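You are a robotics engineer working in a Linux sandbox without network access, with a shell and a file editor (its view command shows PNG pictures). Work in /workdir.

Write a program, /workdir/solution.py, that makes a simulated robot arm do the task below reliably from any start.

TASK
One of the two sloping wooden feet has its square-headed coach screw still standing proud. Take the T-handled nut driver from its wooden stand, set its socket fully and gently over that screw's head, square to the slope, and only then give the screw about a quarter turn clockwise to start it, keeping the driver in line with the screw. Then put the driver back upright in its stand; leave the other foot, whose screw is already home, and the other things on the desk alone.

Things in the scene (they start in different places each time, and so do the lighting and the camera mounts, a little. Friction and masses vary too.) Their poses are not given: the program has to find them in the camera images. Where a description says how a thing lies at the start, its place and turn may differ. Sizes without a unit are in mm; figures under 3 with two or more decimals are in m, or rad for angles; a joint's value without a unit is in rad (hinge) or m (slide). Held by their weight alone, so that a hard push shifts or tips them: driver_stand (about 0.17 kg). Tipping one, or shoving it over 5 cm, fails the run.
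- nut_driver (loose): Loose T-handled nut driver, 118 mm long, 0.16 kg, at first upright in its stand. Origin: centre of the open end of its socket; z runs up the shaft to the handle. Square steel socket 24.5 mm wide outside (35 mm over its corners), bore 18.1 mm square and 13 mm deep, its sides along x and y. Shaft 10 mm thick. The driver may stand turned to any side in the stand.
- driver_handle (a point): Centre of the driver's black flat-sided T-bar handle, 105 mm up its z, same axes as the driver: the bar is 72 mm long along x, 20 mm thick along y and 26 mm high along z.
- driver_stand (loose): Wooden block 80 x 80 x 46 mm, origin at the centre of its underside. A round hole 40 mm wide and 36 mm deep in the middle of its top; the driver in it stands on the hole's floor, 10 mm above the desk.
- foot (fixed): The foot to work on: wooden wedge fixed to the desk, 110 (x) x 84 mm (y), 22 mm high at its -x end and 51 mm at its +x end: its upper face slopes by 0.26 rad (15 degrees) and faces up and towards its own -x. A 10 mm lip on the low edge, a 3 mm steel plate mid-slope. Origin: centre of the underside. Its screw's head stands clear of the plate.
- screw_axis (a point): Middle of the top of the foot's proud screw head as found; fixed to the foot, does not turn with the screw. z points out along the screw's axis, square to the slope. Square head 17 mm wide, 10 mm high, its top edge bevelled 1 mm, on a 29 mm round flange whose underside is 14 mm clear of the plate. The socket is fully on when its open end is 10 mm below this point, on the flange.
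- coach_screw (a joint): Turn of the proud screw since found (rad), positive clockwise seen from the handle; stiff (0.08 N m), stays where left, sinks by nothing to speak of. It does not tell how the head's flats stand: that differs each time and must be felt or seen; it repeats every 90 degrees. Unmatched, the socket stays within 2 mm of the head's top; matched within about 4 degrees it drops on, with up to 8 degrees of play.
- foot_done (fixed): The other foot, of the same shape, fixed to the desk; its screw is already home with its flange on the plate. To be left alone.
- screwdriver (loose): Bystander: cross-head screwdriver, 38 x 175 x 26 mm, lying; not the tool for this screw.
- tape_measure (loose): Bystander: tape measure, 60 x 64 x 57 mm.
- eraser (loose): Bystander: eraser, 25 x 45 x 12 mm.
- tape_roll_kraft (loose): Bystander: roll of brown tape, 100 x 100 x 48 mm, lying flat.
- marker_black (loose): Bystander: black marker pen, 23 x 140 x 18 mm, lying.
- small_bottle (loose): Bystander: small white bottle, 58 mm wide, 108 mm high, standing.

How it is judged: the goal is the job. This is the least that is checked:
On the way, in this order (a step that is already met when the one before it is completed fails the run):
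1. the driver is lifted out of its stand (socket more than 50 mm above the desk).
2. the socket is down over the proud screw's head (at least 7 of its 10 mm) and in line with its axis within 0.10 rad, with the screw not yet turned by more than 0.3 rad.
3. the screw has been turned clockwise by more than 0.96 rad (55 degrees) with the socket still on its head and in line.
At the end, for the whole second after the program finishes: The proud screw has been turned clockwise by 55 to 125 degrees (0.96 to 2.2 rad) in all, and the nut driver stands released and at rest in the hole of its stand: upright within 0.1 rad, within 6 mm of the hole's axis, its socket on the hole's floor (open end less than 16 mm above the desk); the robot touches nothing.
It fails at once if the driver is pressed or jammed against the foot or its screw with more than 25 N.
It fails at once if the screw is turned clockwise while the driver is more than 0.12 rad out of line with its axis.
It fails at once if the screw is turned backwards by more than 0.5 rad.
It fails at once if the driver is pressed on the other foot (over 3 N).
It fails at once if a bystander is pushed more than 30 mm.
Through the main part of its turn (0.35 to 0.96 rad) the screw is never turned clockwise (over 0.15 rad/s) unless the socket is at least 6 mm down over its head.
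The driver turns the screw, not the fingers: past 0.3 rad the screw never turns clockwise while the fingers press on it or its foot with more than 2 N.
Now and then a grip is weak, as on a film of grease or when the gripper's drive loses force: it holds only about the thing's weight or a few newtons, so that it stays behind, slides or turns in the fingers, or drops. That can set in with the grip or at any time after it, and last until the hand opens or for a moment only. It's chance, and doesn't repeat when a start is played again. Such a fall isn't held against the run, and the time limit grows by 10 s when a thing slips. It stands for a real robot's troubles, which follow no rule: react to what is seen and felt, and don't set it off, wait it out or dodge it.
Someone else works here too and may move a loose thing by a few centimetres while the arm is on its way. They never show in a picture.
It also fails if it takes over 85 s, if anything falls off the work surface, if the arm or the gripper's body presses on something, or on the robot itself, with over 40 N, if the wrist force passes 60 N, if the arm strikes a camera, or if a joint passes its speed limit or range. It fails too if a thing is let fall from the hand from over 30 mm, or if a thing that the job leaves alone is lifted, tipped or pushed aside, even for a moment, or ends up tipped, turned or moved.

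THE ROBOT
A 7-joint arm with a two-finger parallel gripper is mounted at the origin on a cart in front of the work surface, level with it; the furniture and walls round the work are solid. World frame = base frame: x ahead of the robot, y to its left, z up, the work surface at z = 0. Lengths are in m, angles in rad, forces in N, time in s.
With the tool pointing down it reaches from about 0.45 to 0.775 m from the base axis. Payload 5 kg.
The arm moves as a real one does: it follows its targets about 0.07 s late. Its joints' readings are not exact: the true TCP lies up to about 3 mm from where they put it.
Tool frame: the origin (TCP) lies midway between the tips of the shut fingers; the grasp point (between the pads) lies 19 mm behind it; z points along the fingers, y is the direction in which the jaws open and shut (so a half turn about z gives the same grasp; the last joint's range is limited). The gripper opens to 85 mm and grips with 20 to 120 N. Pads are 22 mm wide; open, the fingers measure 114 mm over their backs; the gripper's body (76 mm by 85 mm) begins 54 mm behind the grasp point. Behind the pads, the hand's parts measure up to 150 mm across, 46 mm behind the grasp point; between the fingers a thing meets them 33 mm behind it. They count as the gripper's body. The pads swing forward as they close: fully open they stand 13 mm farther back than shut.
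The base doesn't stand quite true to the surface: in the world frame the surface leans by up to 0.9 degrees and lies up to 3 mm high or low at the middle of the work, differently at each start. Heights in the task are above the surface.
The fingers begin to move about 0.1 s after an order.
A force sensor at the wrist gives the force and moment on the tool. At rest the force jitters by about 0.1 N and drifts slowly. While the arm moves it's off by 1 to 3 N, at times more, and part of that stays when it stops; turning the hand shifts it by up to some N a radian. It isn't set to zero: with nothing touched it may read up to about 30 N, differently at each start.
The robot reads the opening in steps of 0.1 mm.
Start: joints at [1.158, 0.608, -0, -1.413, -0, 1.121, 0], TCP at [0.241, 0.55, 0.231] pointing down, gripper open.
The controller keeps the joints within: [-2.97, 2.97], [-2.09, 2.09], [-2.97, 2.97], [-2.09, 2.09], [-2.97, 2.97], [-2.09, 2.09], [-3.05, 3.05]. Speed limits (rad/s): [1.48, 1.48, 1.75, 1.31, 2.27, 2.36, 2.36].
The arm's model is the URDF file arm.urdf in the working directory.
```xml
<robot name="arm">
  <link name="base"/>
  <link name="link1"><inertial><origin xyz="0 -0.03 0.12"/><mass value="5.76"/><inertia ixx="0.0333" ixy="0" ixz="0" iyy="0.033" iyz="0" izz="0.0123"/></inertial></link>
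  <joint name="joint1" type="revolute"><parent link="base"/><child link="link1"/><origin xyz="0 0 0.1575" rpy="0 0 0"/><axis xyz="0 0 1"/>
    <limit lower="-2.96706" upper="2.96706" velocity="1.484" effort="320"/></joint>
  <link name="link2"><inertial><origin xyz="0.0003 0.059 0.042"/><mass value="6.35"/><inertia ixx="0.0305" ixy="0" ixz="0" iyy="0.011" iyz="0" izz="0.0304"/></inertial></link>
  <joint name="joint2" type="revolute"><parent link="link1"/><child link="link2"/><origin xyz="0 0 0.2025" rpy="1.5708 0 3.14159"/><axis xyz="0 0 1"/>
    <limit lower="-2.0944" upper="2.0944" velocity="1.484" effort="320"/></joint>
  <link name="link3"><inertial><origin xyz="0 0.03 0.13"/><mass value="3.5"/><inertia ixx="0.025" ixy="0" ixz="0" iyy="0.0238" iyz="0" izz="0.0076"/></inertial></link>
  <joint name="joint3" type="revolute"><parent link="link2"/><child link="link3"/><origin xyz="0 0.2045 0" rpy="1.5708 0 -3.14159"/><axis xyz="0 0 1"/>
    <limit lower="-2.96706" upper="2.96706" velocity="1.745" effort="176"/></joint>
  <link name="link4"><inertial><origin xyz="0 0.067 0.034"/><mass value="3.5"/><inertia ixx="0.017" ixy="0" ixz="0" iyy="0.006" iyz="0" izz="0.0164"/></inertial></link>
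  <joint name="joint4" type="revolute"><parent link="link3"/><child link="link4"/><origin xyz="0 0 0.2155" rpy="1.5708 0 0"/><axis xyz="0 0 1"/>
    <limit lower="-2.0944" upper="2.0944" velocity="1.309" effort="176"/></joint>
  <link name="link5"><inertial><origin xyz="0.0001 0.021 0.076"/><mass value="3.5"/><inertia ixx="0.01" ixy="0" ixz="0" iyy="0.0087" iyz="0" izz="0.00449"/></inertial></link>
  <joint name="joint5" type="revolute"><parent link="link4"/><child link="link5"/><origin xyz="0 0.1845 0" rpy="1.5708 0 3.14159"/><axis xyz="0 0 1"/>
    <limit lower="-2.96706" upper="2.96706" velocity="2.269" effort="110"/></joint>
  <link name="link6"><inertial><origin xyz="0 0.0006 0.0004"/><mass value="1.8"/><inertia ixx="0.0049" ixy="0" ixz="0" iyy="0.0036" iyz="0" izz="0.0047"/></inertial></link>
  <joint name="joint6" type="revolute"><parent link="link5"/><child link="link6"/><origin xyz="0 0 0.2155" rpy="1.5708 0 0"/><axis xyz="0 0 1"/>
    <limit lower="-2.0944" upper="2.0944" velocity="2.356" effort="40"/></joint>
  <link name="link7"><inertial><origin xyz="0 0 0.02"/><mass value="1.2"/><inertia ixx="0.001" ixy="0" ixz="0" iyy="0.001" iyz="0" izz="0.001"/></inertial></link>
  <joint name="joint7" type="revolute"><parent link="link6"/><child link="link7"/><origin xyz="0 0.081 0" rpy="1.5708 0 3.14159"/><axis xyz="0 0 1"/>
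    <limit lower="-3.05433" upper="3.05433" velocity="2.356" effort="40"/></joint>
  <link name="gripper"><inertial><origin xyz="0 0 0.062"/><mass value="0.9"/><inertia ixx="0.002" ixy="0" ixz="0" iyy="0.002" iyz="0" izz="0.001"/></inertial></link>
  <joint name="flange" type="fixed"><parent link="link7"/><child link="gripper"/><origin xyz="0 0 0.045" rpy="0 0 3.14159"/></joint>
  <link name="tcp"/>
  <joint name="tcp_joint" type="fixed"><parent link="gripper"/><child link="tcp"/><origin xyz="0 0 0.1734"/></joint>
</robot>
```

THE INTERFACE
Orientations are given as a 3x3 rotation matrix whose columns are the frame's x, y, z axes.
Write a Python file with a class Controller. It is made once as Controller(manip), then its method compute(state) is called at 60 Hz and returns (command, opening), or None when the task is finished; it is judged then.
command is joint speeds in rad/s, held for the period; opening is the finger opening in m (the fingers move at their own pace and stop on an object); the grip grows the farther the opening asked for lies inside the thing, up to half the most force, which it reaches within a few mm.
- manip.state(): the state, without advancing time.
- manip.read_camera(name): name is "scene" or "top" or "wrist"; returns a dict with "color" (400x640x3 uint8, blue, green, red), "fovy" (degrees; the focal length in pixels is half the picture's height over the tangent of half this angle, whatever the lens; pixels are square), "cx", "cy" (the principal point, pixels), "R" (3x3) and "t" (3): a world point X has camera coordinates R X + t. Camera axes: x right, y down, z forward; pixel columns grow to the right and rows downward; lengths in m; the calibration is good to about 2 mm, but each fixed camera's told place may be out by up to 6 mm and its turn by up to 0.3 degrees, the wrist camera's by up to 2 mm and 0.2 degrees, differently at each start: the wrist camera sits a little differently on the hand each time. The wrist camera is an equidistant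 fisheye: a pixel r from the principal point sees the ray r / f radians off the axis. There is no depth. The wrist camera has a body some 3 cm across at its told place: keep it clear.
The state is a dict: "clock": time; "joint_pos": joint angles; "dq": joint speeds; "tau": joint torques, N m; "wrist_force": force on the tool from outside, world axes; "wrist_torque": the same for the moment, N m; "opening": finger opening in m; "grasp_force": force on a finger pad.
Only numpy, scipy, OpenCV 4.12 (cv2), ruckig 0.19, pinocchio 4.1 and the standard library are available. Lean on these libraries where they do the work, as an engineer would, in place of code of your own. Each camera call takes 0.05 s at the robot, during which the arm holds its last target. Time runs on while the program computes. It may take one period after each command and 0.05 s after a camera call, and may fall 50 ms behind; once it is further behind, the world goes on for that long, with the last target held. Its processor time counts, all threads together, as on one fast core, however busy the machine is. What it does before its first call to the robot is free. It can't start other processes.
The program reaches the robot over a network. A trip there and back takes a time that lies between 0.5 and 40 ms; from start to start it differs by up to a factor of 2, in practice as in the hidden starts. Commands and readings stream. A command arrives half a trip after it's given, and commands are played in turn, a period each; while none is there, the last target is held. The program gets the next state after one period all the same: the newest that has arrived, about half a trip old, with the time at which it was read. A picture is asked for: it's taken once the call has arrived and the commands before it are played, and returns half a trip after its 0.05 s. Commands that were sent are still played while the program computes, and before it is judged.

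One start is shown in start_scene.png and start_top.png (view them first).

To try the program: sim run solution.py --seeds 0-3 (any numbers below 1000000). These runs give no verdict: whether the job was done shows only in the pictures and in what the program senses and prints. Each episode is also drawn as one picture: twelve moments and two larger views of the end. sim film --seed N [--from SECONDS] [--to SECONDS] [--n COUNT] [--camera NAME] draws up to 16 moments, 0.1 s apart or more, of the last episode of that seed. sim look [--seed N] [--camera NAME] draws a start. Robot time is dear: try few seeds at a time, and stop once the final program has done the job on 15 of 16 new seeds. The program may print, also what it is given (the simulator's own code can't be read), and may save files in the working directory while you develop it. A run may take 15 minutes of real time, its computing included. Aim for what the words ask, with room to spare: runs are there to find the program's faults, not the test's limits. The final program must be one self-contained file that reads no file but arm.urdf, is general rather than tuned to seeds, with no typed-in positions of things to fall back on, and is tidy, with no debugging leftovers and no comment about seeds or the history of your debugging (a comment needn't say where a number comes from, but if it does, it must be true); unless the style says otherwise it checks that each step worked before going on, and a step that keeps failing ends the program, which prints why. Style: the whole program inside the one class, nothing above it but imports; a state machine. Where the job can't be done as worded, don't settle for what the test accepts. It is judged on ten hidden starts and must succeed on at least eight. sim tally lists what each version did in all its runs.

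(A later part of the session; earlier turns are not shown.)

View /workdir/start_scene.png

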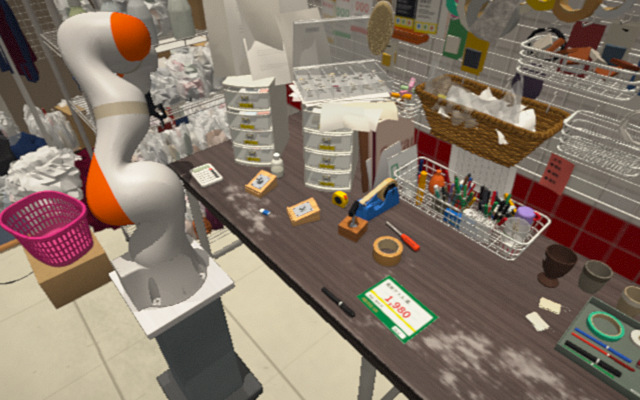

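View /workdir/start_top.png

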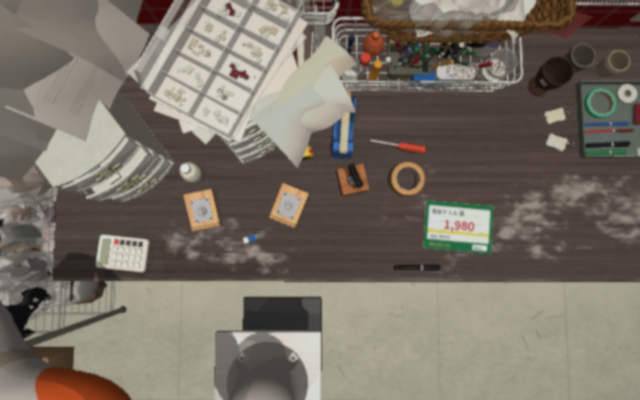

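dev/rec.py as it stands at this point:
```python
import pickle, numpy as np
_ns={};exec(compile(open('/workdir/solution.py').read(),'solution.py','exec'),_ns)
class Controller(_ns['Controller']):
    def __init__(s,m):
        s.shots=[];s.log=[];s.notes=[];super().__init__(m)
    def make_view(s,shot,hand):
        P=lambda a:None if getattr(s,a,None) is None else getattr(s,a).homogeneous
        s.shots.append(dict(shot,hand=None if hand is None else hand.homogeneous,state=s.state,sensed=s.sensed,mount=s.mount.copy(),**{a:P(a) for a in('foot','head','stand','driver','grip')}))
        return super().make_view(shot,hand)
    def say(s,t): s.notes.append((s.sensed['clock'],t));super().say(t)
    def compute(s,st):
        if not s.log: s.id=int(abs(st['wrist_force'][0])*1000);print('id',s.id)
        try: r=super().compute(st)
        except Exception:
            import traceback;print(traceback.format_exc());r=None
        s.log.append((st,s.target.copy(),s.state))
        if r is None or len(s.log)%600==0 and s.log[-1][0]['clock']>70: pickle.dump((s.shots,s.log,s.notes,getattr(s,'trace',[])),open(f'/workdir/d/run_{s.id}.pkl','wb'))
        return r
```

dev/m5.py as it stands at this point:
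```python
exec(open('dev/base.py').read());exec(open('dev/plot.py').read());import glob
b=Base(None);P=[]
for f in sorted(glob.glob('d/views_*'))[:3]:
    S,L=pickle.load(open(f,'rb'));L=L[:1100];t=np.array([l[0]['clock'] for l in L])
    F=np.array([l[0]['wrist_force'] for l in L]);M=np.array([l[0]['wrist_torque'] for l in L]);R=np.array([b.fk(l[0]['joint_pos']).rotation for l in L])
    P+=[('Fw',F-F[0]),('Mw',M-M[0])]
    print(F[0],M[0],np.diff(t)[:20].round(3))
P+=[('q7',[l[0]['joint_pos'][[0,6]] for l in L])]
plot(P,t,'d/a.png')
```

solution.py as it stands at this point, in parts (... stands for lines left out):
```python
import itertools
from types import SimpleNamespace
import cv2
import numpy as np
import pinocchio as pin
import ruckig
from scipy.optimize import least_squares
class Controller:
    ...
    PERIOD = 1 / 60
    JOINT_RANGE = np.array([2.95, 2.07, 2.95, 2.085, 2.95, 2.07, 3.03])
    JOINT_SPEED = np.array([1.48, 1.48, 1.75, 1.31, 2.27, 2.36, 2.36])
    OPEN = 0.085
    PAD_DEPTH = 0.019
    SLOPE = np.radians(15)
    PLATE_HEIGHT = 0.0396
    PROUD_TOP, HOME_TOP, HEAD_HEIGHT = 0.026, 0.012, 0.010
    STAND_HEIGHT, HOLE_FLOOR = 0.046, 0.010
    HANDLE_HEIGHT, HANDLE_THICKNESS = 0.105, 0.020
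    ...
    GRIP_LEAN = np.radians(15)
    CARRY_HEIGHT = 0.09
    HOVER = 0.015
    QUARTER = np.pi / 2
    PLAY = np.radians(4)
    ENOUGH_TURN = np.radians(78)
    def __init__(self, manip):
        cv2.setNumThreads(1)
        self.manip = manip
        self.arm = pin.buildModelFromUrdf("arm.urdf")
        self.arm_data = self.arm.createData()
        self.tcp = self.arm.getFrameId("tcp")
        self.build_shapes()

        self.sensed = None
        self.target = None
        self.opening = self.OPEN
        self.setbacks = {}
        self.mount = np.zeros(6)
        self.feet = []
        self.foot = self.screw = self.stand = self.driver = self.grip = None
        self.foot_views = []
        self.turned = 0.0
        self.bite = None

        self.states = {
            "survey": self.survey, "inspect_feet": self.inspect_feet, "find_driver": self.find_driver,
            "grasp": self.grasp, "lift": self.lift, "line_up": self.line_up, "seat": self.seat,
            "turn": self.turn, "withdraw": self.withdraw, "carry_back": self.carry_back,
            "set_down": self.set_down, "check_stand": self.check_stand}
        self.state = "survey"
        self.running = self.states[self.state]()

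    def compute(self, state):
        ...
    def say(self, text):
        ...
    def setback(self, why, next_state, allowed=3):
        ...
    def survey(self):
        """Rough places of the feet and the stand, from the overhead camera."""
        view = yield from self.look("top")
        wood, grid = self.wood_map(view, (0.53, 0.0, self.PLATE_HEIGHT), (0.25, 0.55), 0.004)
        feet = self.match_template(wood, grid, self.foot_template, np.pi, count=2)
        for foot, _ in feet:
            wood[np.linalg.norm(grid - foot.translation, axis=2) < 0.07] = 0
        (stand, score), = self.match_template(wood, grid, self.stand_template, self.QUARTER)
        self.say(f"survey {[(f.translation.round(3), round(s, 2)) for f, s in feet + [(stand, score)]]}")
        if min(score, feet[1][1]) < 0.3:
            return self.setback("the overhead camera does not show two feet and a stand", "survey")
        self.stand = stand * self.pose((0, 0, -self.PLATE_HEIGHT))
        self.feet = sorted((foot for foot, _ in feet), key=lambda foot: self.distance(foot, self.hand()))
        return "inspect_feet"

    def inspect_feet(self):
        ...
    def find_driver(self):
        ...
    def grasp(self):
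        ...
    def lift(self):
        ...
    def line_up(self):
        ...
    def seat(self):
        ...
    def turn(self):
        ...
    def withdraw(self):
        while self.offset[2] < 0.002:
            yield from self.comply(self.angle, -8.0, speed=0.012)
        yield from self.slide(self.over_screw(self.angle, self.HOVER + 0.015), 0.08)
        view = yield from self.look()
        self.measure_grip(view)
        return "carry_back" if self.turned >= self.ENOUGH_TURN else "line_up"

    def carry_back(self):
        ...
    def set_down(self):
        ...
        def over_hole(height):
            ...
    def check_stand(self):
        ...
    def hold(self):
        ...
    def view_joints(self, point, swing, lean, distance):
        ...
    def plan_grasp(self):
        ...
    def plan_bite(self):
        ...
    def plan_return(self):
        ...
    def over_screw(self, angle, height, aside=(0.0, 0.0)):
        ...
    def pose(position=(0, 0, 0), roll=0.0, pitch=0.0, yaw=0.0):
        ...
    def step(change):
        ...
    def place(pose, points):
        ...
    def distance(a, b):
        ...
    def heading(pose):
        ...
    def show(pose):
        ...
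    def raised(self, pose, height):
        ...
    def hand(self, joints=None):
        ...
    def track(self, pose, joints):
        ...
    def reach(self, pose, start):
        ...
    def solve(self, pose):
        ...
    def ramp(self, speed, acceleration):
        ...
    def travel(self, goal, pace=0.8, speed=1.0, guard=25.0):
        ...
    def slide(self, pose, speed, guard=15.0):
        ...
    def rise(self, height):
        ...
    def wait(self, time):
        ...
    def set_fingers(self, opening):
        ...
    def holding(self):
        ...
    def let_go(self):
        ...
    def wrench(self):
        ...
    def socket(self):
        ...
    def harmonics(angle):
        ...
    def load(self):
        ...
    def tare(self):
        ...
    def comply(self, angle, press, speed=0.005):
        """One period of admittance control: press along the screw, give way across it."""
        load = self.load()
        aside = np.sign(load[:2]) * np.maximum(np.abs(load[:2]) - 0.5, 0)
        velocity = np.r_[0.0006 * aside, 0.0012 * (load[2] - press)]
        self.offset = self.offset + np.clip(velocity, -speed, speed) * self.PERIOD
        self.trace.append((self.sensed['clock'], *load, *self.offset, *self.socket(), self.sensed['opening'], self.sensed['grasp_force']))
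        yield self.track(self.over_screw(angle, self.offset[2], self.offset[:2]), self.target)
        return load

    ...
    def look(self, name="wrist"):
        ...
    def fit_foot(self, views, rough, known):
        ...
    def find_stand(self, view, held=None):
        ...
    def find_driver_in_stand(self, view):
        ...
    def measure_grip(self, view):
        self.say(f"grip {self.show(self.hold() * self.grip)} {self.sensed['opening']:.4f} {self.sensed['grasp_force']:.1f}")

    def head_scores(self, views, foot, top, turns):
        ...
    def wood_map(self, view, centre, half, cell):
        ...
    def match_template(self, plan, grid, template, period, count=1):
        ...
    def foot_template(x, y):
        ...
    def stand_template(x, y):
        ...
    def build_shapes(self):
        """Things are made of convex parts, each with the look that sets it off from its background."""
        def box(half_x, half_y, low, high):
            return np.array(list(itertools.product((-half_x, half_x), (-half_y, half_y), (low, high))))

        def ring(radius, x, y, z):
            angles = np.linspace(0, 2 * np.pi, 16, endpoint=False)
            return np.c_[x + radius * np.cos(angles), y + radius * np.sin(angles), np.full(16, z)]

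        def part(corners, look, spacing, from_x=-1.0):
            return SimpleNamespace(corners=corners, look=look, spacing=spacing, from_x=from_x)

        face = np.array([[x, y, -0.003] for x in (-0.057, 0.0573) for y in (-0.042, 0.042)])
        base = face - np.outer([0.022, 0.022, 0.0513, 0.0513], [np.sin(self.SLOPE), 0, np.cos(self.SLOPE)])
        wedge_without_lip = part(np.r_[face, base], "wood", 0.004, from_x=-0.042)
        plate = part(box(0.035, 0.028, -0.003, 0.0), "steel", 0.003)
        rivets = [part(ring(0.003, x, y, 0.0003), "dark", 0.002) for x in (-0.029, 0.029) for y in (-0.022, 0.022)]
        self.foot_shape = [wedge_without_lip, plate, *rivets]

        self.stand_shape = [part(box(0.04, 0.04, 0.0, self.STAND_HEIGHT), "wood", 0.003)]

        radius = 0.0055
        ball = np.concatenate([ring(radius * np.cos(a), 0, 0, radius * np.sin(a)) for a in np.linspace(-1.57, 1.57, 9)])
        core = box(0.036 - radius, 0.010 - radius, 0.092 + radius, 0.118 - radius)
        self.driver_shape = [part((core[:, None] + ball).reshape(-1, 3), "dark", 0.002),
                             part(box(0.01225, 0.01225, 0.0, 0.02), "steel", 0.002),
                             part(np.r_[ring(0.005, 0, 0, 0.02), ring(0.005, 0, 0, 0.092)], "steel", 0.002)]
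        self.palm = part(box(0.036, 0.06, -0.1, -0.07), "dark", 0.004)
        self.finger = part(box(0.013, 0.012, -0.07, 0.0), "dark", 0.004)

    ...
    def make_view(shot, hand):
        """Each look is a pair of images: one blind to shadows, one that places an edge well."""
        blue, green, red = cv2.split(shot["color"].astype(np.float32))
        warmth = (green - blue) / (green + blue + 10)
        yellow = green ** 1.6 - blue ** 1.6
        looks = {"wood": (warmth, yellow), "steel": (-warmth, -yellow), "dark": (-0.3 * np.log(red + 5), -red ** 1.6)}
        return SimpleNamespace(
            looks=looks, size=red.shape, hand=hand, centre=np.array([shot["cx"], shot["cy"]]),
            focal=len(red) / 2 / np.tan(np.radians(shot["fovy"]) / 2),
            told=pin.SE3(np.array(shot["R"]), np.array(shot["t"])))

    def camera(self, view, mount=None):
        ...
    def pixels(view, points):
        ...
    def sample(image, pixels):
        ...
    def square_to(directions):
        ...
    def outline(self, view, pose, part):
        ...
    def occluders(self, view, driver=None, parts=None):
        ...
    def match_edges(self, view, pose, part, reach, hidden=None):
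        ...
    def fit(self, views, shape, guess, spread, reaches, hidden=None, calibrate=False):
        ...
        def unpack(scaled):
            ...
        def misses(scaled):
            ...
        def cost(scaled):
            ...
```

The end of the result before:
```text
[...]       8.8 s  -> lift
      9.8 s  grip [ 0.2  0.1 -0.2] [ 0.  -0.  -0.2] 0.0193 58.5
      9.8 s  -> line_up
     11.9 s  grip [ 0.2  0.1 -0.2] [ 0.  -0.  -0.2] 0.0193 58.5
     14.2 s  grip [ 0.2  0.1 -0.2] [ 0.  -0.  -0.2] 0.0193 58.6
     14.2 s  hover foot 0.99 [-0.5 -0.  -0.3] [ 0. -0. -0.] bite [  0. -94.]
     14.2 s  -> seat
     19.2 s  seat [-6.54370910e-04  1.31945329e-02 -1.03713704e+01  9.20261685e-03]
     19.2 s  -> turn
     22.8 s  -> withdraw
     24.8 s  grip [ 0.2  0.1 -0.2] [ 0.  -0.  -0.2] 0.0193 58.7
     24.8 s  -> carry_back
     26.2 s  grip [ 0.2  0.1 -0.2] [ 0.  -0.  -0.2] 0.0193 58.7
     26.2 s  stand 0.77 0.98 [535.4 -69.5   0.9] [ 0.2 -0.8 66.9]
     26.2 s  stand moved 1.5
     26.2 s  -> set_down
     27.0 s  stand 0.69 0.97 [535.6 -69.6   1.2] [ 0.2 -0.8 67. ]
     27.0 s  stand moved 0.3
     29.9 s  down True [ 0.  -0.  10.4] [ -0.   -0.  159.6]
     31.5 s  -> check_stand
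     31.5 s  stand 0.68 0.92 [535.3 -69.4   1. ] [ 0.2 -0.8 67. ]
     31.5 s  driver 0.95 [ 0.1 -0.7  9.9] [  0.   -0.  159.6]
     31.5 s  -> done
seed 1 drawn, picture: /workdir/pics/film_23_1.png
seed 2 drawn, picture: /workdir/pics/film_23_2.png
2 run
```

```bash
cd /workdir; cat > dev/show.py <<'E'
import sys,pickle,numpy as np,cv2
exec(open('dev/plot.py').read())
def grid(ims,n):
    ims=ims+[ims[0]*0]*(-len(ims)%n);return np.vstack([np.hstack(ims[i:i+n]) for i in range(0,len(ims),n)])
S,L,N,T=pickle.load(open(f'd/run_{sys.argv[1]}.pkl','rb'))
if T:
    T=np.array(T);t=T[:,0]
    plot([('F',T[:,1:4]),('M',T[:,4:7]),('Mz',T[:,6]),('offxy',T[:,7:9]*1e3),('z',T[:,[9,12]]*1e3),('ang',np.degrees(T[:,13])),('open',T[:,14]*1e3)],t,'d/a.png')
a=float(sys.argv[2]) if len(sys.argv)>2 else 0;z=float(sys.argv[3]) if len(sys.argv)>3 else 999
ims=[]
for c in S:
    if c['state'] not in('survey','inspect_feet') and a<=c['sensed']['clock']<=z:
        im=cv2.resize(c['color'][60:340,150:450],None,fx=1.6,fy=1.6,interpolation=cv2.INTER_CUBIC) if c['hand'] is not None else cv2.resize(c['color'][60:340,150:450],None,fx=1.6,fy=1.6)
        cv2.putText(im,f"{c['state']} {c['sensed']['clock']:.1f}",(5,20),0,.6,(0,255,0),2);ims.append(im)
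cv2.imwrite('d/b.png',grid(ims[:12],4))
E
python dev/show.py 1984
```

View /workdir/d/a.png

View /workdir/d/b.png

View /workdir/pics/film_23_2.png

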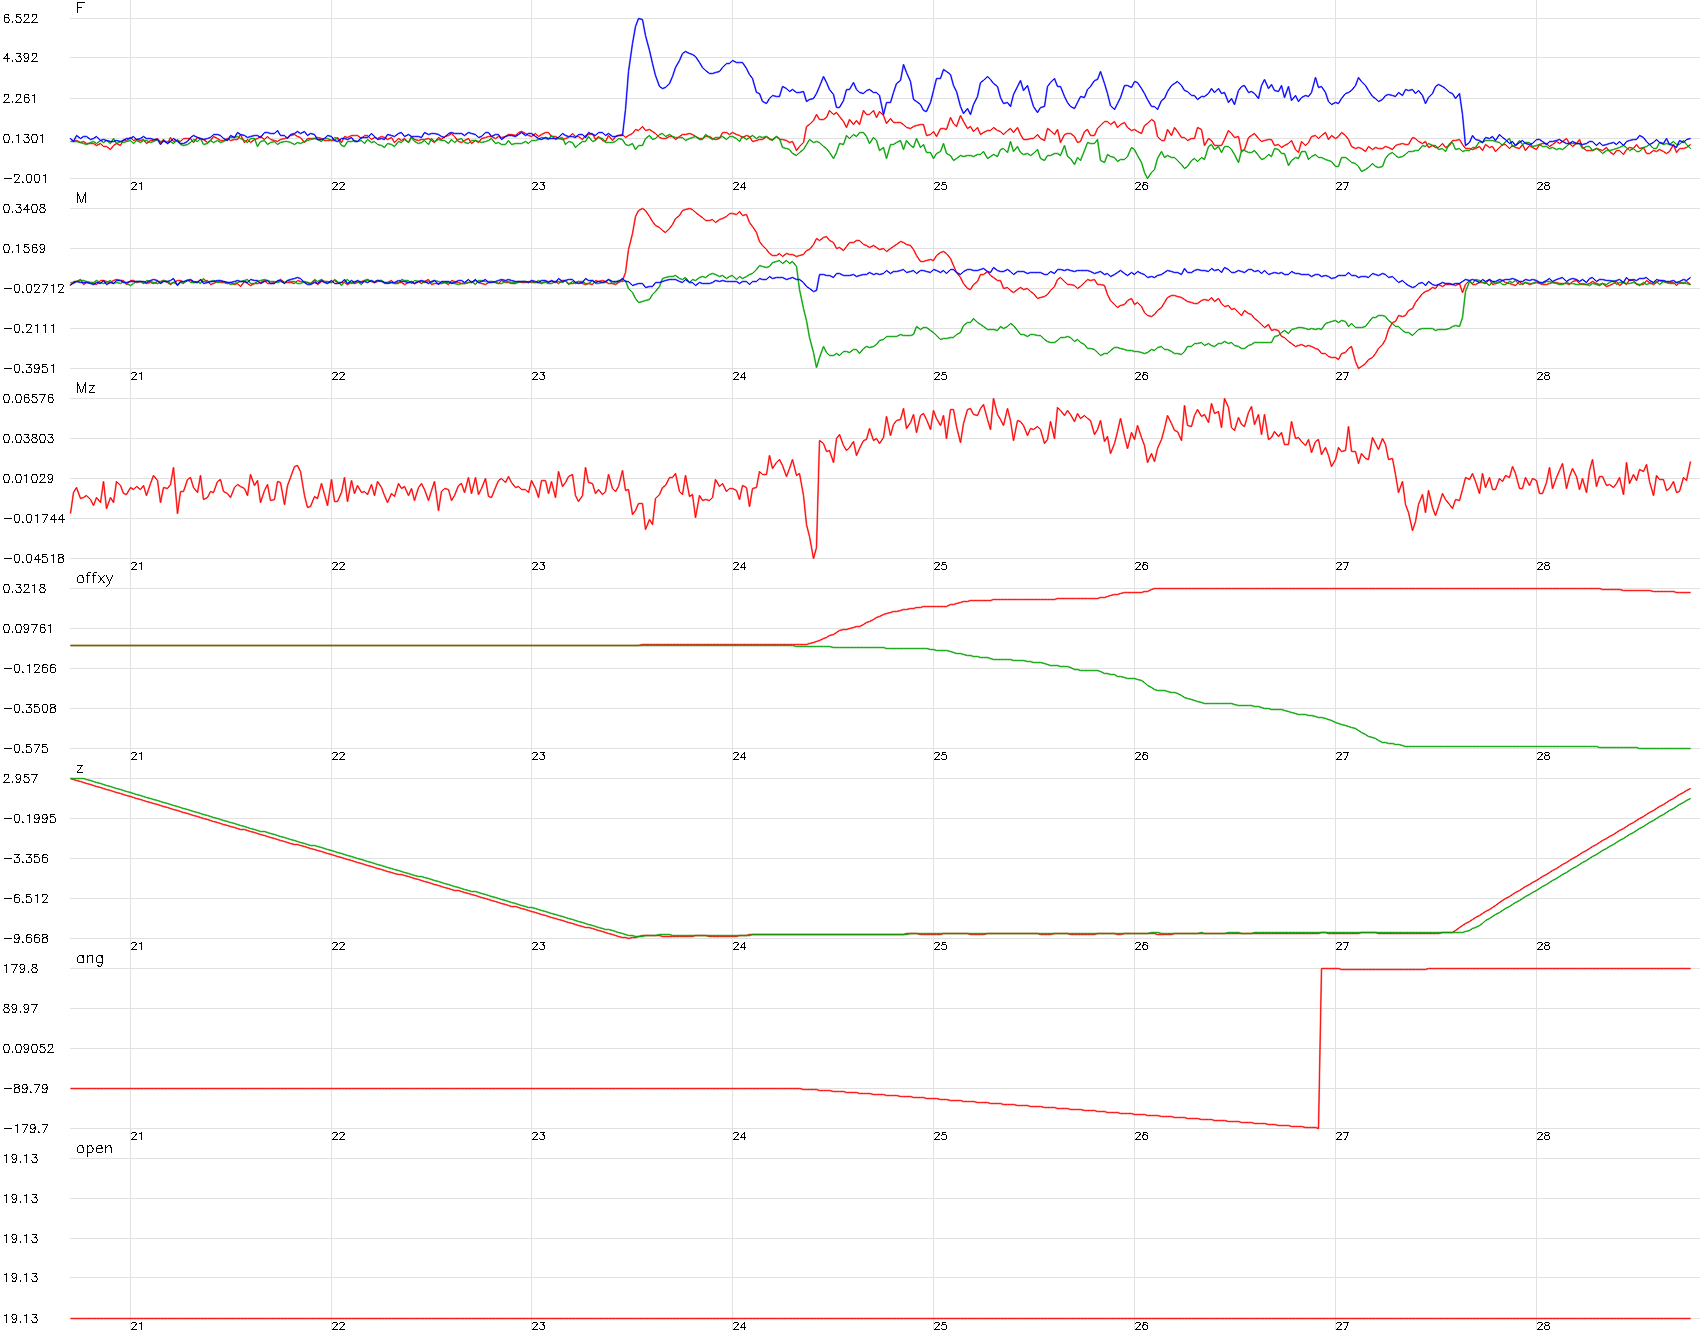

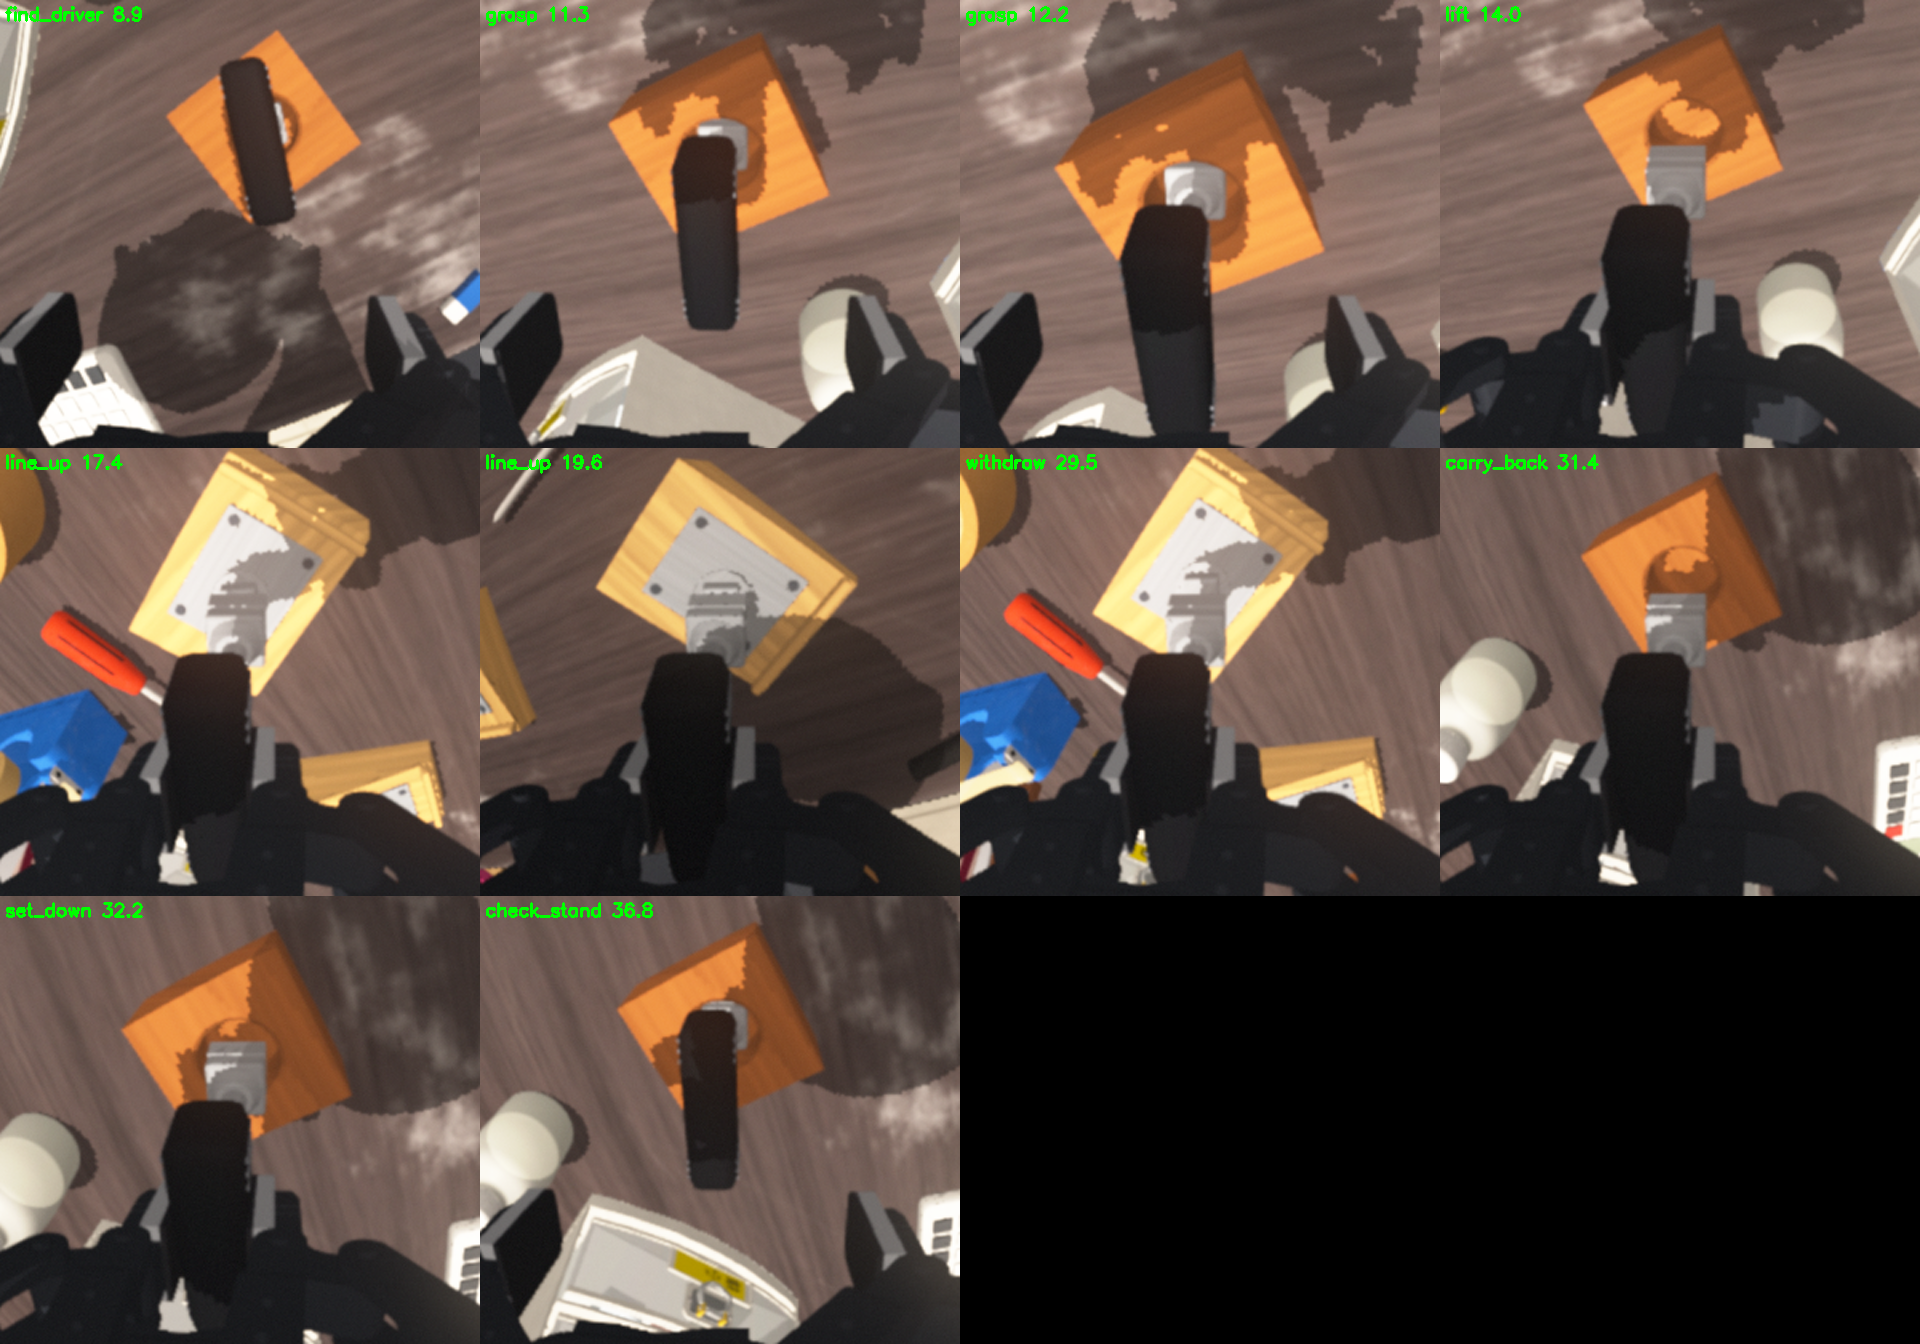

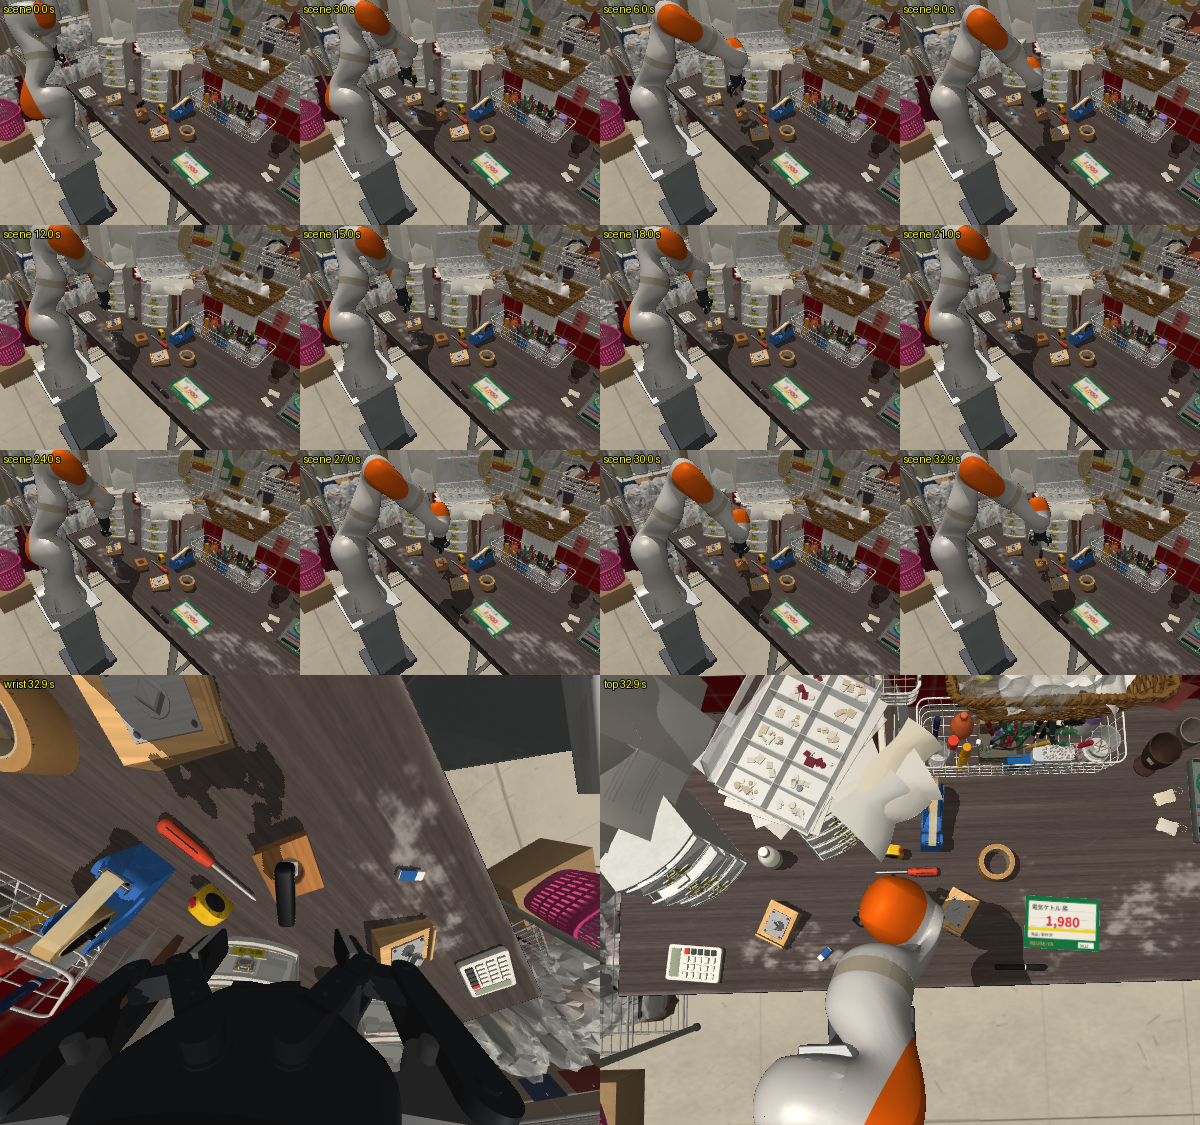

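```bash
cd /workdir; python - <<'E'
s=open('solution.py').read()
s=s.replace('''        looks = {"wood": (warmth, yellow), "steel": (-warmth, -yellow), "dark": (-0.3 * np.log(red + 5), -red ** 1.6)}''',
'''        looks = {"wood": (warmth, yellow), "steel": (-warmth, -yellow), "dark": (-0.3 * np.log(red + 5), -red ** 1.6),
                 "grey": ((blue - red) / (blue + red + 10), blue - red)}''')
s=s.replace('''0.0, 0.02), "steel", 0.002)''','''0.0, 0.02), "grey", 0.001)''').replace('''0.092)], "steel", 0.002)''','''0.092)], "grey", 0.002)''')
s=s.replace('''        self.say(f"grip {self.show(self.hold() * self.grip)} {self.sensed['opening']:.4f} {self.sensed['grasp_force']:.1f}")''',
'''        centre = self.pose((0, 0, self.HANDLE_HEIGHT))
        shape = [SimpleNamespace(**{**vars(p), "corners": p.corners - centre.translation}) for p in self.driver_shape[:2]]
        pose, support = self.fit([view], shape, view.hand * self.grip * centre, [0.003, 0.0005, 0.003, 0.004, 0.05, 0.01], (8, 4, 2, 2), self.occluders(view))
        self.say(f"grip {support:.2f} {self.show(self.hold() * view.hand.inverse() * pose * centre.inverse())} {self.sensed['opening']:.4f} {self.sensed['grasp_force']:.1f}")''')
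s=s.replace("0.0012 * (load[2] - press)]","0.0006 * (load[2] - press) - (speed if press > 0 and load[2] < 0.8 else 0)]").replace("-8.0, speed=0.012","-16.0, speed=0.012")
open('solution.py','w').write(s)
E
sim run dev/rec.py --seeds 3-14 > d/o.txt; grep -E "^seed.*:|peaks|id |grip|seat |down|  driver|moved|Trace|not|bite|Error" d/o.txt | grep -v -- '->'
```

```text
seed 3: ran (31.67 s, 0.07 s of it while the program computed)
  peaks (forces smoothed over 0.04 s; joint_speed as a share of its limit): {'wrist_N': 7.36, 'joint_speed': 0.78}
    id 6089
      9.8 s  driver 0.96 [ 0.2 -0.3  9.7] [  0.    0.  165.3]
     14.1 s  grip 0.85 [ 0.5 -0.1 -0.4] [-0.2 -0.3 -1.3] 0.0191 58.8
     17.6 s  grip 0.44 [-1.7  0.  -1.6] [-0.2  0.5 -1.5] 0.0191 58.7
     19.9 s  grip 0.49 [-0.6 -0.2 -0. ] [-0.3  0.2 -1.3] 0.0191 58.7
     19.9 s  hover foot 0.98 [-0.  -0.3  0. ] [ 0. -0.  0.] bite [ -90. -184.]
     22.1 s  seat [ 1.46997070e-01  6.24281689e-02 -7.66714840e-01 -1.57078925e+03]
     22.8 s  the socket did not go on
     24.8 s  grip 0.88 [ 0.9 -0.2 -0.2] [-0.2 -0.3 -1.2] 0.0191 58.6
     24.8 s  stand moved 0.1
     25.6 s  stand moved 0.2
     28.7 s  down True [ 0.  -0.   9.4] [ -0.    0.  136.4]
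     30.3 s  driver 0.99 [0.9 0.8 9.7] [  0.   0. 138.]
seed 4: ran (31.58 s, 0.13 s of it while the program computed)
  peaks (forces smoothed over 0.04 s; joint_speed as a share of its limit): {'wrist_N': 10.01, 'joint_speed': 0.78}
    id 15070
      5.2 s  driver 1.00 [-0.3  0.1  9.7] [ -0.   -0.  122.4]
      9.6 s  grip 0.84 [-0.  -0.1 -0.3] [-0.   0.1 -0.6] 0.0193 58.5
     11.9 s  grip 0.29 [ 7.7 -0.3 -0.8] [-0.  -4.  -0.4] 0.0193 58.5
     14.1 s  grip 0.46 [-1.6  0.2 -0.4] [ 0.1  0.8 -0.4] 0.0193 58.6
     14.1 s  hover foot 0.99 [-0.4 -0.2 -0.1] [ 0. -0. -0.] bite [  0. -94.]
     18.1 s  seat [ 0.2037324   0.02835652 -9.74415429  0.02587105]
     23.6 s  grip 0.47 [-1.5  0.  -0.1] [ 0.1  0.9 -0.2] 0.0193 58.7
     25.0 s  grip 0.83 [ 0.3 -0.1 -0. ] [ 0.   0.1 -0.4] 0.0193 58.6
     25.0 s  stand moved 2.0
     25.8 s  stand moved 1.0
     28.6 s  down True [ 0.  -0.  10.7] [ -0.   -0.  156.4]
     30.2 s  driver 0.94 [ 0.6  0.  10.4] [ -0.   -0.  157.1]
seed 5: ran (33.71 s, 0.14 s of it while the program computed)
  peaks (forces smoothed over 0.04 s; joint_speed as a share of its limit): {'wrist_N': 9.74, 'joint_speed': 0.78}
    id 3047
      6.3 s  driver 0.92 [ 0.1 -0.4 10.1] [-0.  -0.  82.7]
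     10.7 s  grip 0.86 [ 0.9 -0.  -0.2] [-0.  -0.4 -0.3] 0.0193 58.5
     13.3 s  grip 0.47 [-0.4 -0.1  0.2] [-0.   0.3 -0.2] 0.0193 58.5
     15.4 s  grip 0.51 [-2.   0.5 -1.6] [ 0.1  0.6 -0.1] 0.0193 58.6
     15.4 s  hover foot 0.95 [-0.1 -0.1 -0. ] [-0.  0. -0.] bite [  0. -88.]
     19.7 s  seat [-5.36818899e-02  2.24553509e-02 -9.76765278e+00  1.91729902e-03]
     25.0 s  grip 0.57 [-2.   0.1 -0.1] [ 0.   1.1 -0.2] 0.0193 58.7
     26.8 s  grip 0.87 [ 1.3 -0.2  0.2] [-0.  -0.4 -0.3] 0.0193 58.6
     26.8 s  stand moved 0.2
     27.6 s  stand moved 0.1
     30.7 s  down True [ 0.  -0.   9.7] [ -0.    0.  112.5]
     32.3 s  driver 0.97 [-0.  -0.1  9.8] [  0.    0.  112.6]
seed 6: ran (34.37 s, 0.12 s of it while the program computed)
  peaks (forces smoothed over 0.04 s; joint_speed as a share of its limit): {'wrist_N': 10.33, 'joint_speed': 0.78}
    id 6853
      6.2 s  driver 0.99 [ 0.3 -0.2  9.5] [ 0.0e+00 -1.0e-01  1.6e+02]
     10.5 s  grip 0.84 [ 1.1 -0.1  0.1] [ 0.  -0.4 -0.5] 0.0193 58.5
     13.3 s  grip 0.45 [-1.1  0.1 -0.3] [ 0.1  0.5 -0.4] 0.0193 58.5
     15.5 s  grip 0.46 [-1.5  0.1 -0.8] [-0.   0.6 -0.3] 0.0193 58.6
     15.5 s  hover foot 1.00 [-0.2 -0.  -0.1] [-0.  0.  0.] bite [  0. -94.]
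     19.9 s  seat [ 5.49710328e-03  1.88546943e-02 -1.03486531e+01 -3.75189081e-03]
     25.5 s  grip 0.53 [-0.8  0.   0. ] [ 0.   0.5 -0.4] 0.0193 58.8
     27.4 s  grip 0.83 [ 1.  -0.2  0. ] [ 0.  -0.3 -0.5] 0.0193 58.6
     27.4 s  stand moved 1.0
     28.2 s  stand moved 0.1
     31.4 s  down True [0.  0.  9.2] [   0.     0.  -172.3]
     33.0 s  driver 0.94 [ 0.2 -0.2  9.6] [-0.  0.  8.]
seed 7: ran (33.64 s, 0.17 s of it while the program computed)
  peaks (forces smoothed over 0.04 s; joint_speed as a share of its limit): {'wrist_N': 7.47, 'joint_speed': 0.79}
    id 3607
      5.8 s  driver 0.97 [ 0.6 -0.2  9.7] [ 0.   0.  33.9]
     10.3 s  grip 0.86 [ 0.8 -0.6  0.9] [-0.1 -0.  -0.1] 0.0191 58.5
     13.2 s  grip 0.48 [-1.7 -0.2 -0.6] [-0.1  0.8 -0.1] 0.0191 58.5
     15.4 s  grip 0.45 [-1.8  0.  -1. ] [-0.   0.7 -0. ] 0.0191 58.6
     15.4 s  hover foot 0.99 [-0.1  0.  -0. ] [-0.  0. -0.] bite [  0. -94.]
     19.7 s  seat [-3.63588793e-02  3.19586401e-02 -9.67388020e+00  2.73048066e-03]
     25.1 s  grip 0.57 [-1.  -0.2 -0.8] [-0.1  0.4 -0.1] 0.0191 58.7
     26.9 s  grip 0.89 [ 0.6 -0.5  0.2] [-0.1 -0.1 -0.2] 0.0191 58.6
     26.9 s  stand moved 0.5
     27.6 s  stand moved 0.3
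     30.7 s  down True [-0.   0.   9.9] [   0.     0.  -104.9]
     32.2 s  driver 0.95 [ 0.  -0.2  9.9] [-0.   0.  75.3]
seed 8: ran (35.61 s, 0.12 s of it while the program computed)
  peaks (forces smoothed over 0.04 s; joint_speed as a share of its limit): {'wrist_N': 6.67, 'joint_speed': 0.8}
    id 223
      5.4 s  driver 0.94 [ 0.4 -0.4 10. ] [ 0.   0.  73.2]
     10.9 s  grip 0.84 [0.8 0.3 1. ] [ 0.  -0.  -0.6] 0.0193 58.6
     14.7 s  grip 0.46 [-1.7  0.2 -1.2] [-0.1  0.5 -0.5] 0.0193 58.5
     16.9 s  grip 0.49 [-2.3  0.5 -0.3] [ 0.1  1.1 -0.1] 0.0193 58.6
     16.9 s  hover foot 0.99 [-0. -0. -0.] [-0.  0. -0.] bite [  0. -94.]
     21.2 s  seat [-4.22170041e-02  3.51272139e-02 -1.02377364e+01  7.77874333e-04]
     26.7 s  grip 0.54 [-1.6  0.4 -1.2] [-0.   0.6 -0.5] 0.0193 58.7
     28.7 s  grip 0.84 [0.8 0.3 0.6] [ 0.  -0.1 -0.5] 0.0193 58.6
     28.7 s  stand moved 0.9
     29.5 s  stand moved 0.3
     32.6 s  down True [ 0.  -0.   9.4] [ -0.    0.  135.9]
     34.2 s  driver 0.98 [ 0.4 -0.3  9.7] [  0.   0. 136.]
seed 9: ran (34.78 s, 0.16 s of it while the program computed)
  peaks (forces smoothed over 0.04 s; joint_speed as a share of its limit): {'wrist_N': 10.67, 'joint_speed': 0.8}
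    id 6768
      5.8 s  driver 0.95 [-0.5  0.2  9.3] [ -0.   -0.  104.1]
     11.0 s  grip 0.81 [ 0.5 -0.5  0.3] [-0.1 -0.2 -0.1] 0.0191 58.6
     14.2 s  grip 0.38 [ 6.8 -0.2 -0.4] [ 0.1 -3.6 -0.3] 0.0191 58.6
     16.4 s  grip 0.38 [-1.4  0.  -0.4] [ 0.1  0.6 -0.2] 0.0191 58.6
     16.4 s  hover foot 1.00 [0.2 0.  0.4] [-0. -0.  0.] bite [  0. -94.]
     20.6 s  seat [-0.0703298   0.01504948 -9.52797508 -0.05426384]
     26.1 s  grip 0.48 [-1.6 -0.2 -0.2] [ 0.   0.7 -0.1] 0.0191 58.8
     28.0 s  grip 0.78 [ 0.7 -0.6  0.5] [-0.1 -0.2 -0.2] 0.0191 58.6
     28.0 s  stand moved 0.4
     28.8 s  stand moved 0.1
     31.8 s  down True [ 0.   0.  10.1] [   0.     0.  -173.9]
     33.4 s  driver 0.97 [-0.8  0.2 10.1] [ 0. -0.  6.]
seed 10: ran (33.99 s, 0.14 s of it while the program computed)
  peaks (forces smoothed over 0.04 s; joint_speed as a share of its limit): {'wrist_N': 8.36, 'joint_speed': 0.79}
    id 4273
      5.7 s  driver 1.00 [-0.3 -0.4  9.1] [-0.   0.  65.5]
     10.5 s  grip 0.84 [ 1.  -0.1 -0.4] [ 0.  -0.6 -0.3] 0.0193 58.5
     13.5 s  grip 0.48 [-0.8 -0.1 -0.1] [ 0.1  0.2 -0.1] 0.0193 58.5
     15.7 s  grip 0.43 [-2.   0.2 -1.3] [0.1 0.6 0.1] 0.0193 58.6
     15.7 s  hover foot 1.00 [-0.2 -0.  -0.1] [0. 0. 0.] bite [  0. -94.]
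     20.1 s  seat [ -0.61187732   0.02278575 -10.02105645  -0.0122376 ]
     25.6 s  grip 0.57 [-1.  -0.  -0.9] [ 0.   0.2 -0. ] 0.0193 58.6
     27.1 s  grip 0.84 [ 1.6 -0.4  1. ] [-0.  -0.5 -0.2] 0.0193 58.5
     27.1 s  stand moved 0.5
     27.9 s  stand moved 0.1
     31.0 s  down True [0.  0.  9.7] [ -0.  -0. 177.]
     32.6 s  driver 0.96 [-1.9 -0.5  9.9] [ 0.  -0.  -3.5]
seed 11: ran (33.5 s, 0.17 s of it while the program computed)
  peaks (forces smoothed over 0.04 s; joint_speed as a share of its limit): {'wrist_N': 6.84, 'joint_speed': 0.78}
    id 10103
      5.5 s  driver 0.95 [-0.  -0.1  9.7] [ 0.   0.  11.8]
      9.7 s  grip 0.83 [ 0.5 -0.3  0.6] [-0.1  0.1  0.1] 0.0193 58.6
     12.4 s  grip 0.45 [-1.4  0.  -0.1] [-0.1  0.8  0. ] 0.0193 58.6
     14.6 s  grip 0.46 [-1.4 -0.  -0.1] [-0.2  0.8  0.2] 0.0193 58.6
     14.6 s  hover foot 1.00 [-0.6 -0.1 -0.2] [0. 0. 0.] bite [90. -4.]
     18.8 s  seat [-3.54792455e-02  6.55835351e-03 -1.06799635e+01  1.57081111e+03]
     24.4 s  grip 0.51 [-1.9  0.1  0.2] [-0.   1.1  0.1] 0.0193 58.7
     26.6 s  grip 0.80 [ 0.5 -0.2 -0.2] [-0.1 -0.   0. ] 0.0193 58.5
     26.6 s  stand moved 0.2
     27.4 s  stand moved 0.1
     30.5 s  down True [0.  0.  9.4] [   0.     0.  -149.2]
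     32.1 s  driver 0.98 [0.2 0.3 9.6] [-0.   0.  31.1]
seed 12: ran (35.58 s, 0.18 s of it while the program computed)
  peaks (forces smoothed over 0.04 s; joint_speed as a share of its limit): {'wrist_N': 7.24, 'joint_speed': 0.79}
    id 5120
      5.8 s  driver 0.96 [-1.6 -0.9  9.6] [ 0. -0. 25.]
     11.3 s  grip 0.88 [ 0.6 -0.2  0.4] [ 0.1 -0.2 -0.1] 0.0191 58.5
     14.9 s  grip 0.41 [-2.3  0.  -0.3] [0.2 1.  0.1] 0.0191 58.5
     17.1 s  grip 0.50 [-2.1  0.  -0.8] [0.1 0.8 0.2] 0.0191 58.6
     17.1 s  hover foot 0.99 [-0.4  0.1  0. ] [-0.  0. -0.] bite [  0. -94.]
     21.4 s  seat [-0.01832172  0.02309057 -9.88389546  0.01185959]
     26.9 s  grip 0.52 [-1.4  0.1  0.3] [0.2 0.8 0.2] 0.0191 58.6
     28.7 s  grip 0.88 [ 0.7 -0.3  0.5] [ 0.  -0.2 -0.2] 0.0191 58.6
     28.7 s  stand moved 0.6
     29.4 s  stand moved 0.3
     32.5 s  down True [-0.   0.   9.5] [   0.     0.  -103.2]
     34.1 s  driver 0.98 [ 0.2 -0.3  9.9] [ 0.   0.  76.3]
seed 13: ran (32.41 s, 0.12 s of it while the program computed)
  peaks (forces smoothed over 0.04 s; joint_speed as a share of its limit): {'wrist_N': 6.54, 'joint_speed': 0.77}
    id 3113
      5.9 s  driver 0.99 [ 0.5 -0.3  9.8] [0.  0.  1.1]
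      9.9 s  grip 0.83 [0.5 0.1 1.4] [-0.1  0.3 -1.4] 0.0193 58.5
     11.6 s  grip 0.37 [-1.3  0.1  0.5] [-0.3  0.8 -1.7] 0.0193 58.6
     13.8 s  grip 0.39 [ 6.8  0.1 -0.8] [-0.3 -3.5 -1.7] 0.0193 58.6
     13.8 s  hover foot 1.00 [-0.2  0.1  0.2] [0. 0. 0.] bite [90. -4.]
     18.2 s  seat [-2.89917796e-01 -3.24911821e-02 -1.03132864e+01  1.57078410e+03]
     23.7 s  grip 0.42 [0.1 0.  1.2] [-0.2  0.3 -1.7] 0.0193 58.7
     25.6 s  grip 0.84 [0.3 0.1 1.1] [-0.2  0.3 -1.6] 0.0193 58.6
     25.6 s  stand moved 0.3
     26.4 s  stand moved 0.2
     29.5 s  down True [0.  0.  9.5] [   0.     0.  -130.6]
     31.1 s  driver 0.97 [-0.1  0.4 10.1] [ 0.   0.  51.6]
seed 14: stopped at 8.81 s: the arm or the gripper's body pressed on something with over 40 N (gripper body on drawer_tower_b_c29) (8.81 s, 0.07 s of it while the program computed)
  peaks (forces smoothed over 0.04 s; joint_speed as a share of its limit): {'wrist_N': 40.81, 'joint_speed': 0.79}
    id 8337
      7.3 s  driver 0.98 [0.1 0.  9.3] [  0.    0.  100.1]
seed 3 drawn, picture: /workdir/pics/film_35_3.png
seed 4 drawn, picture: /workdir/pics/film_35_4.png
seed 5 drawn, picture: /workdir/pics/film_35_5.png
seed 6 drawn, picture: /workdir/pics/film_35_6.png
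seed 7 drawn, picture: /workdir/pics/film_35_7.png
seed 8 drawn, picture: /workdir/pics/film_35_8.png
seed 9 drawn, picture: /workdir/pics/film_35_9.png
seed 10 drawn, picture: /workdir/pics/film_35_10.png
seed 11 drawn, picture: /workdir/pics/film_35_11.png
seed 12 drawn, picture: /workdir/pics/film_35_12.png
seed 13 drawn, picture: /workdir/pics/film_35_13.png
seed 14 drawn, picture: /workdir/pics/film_35_14.png
```

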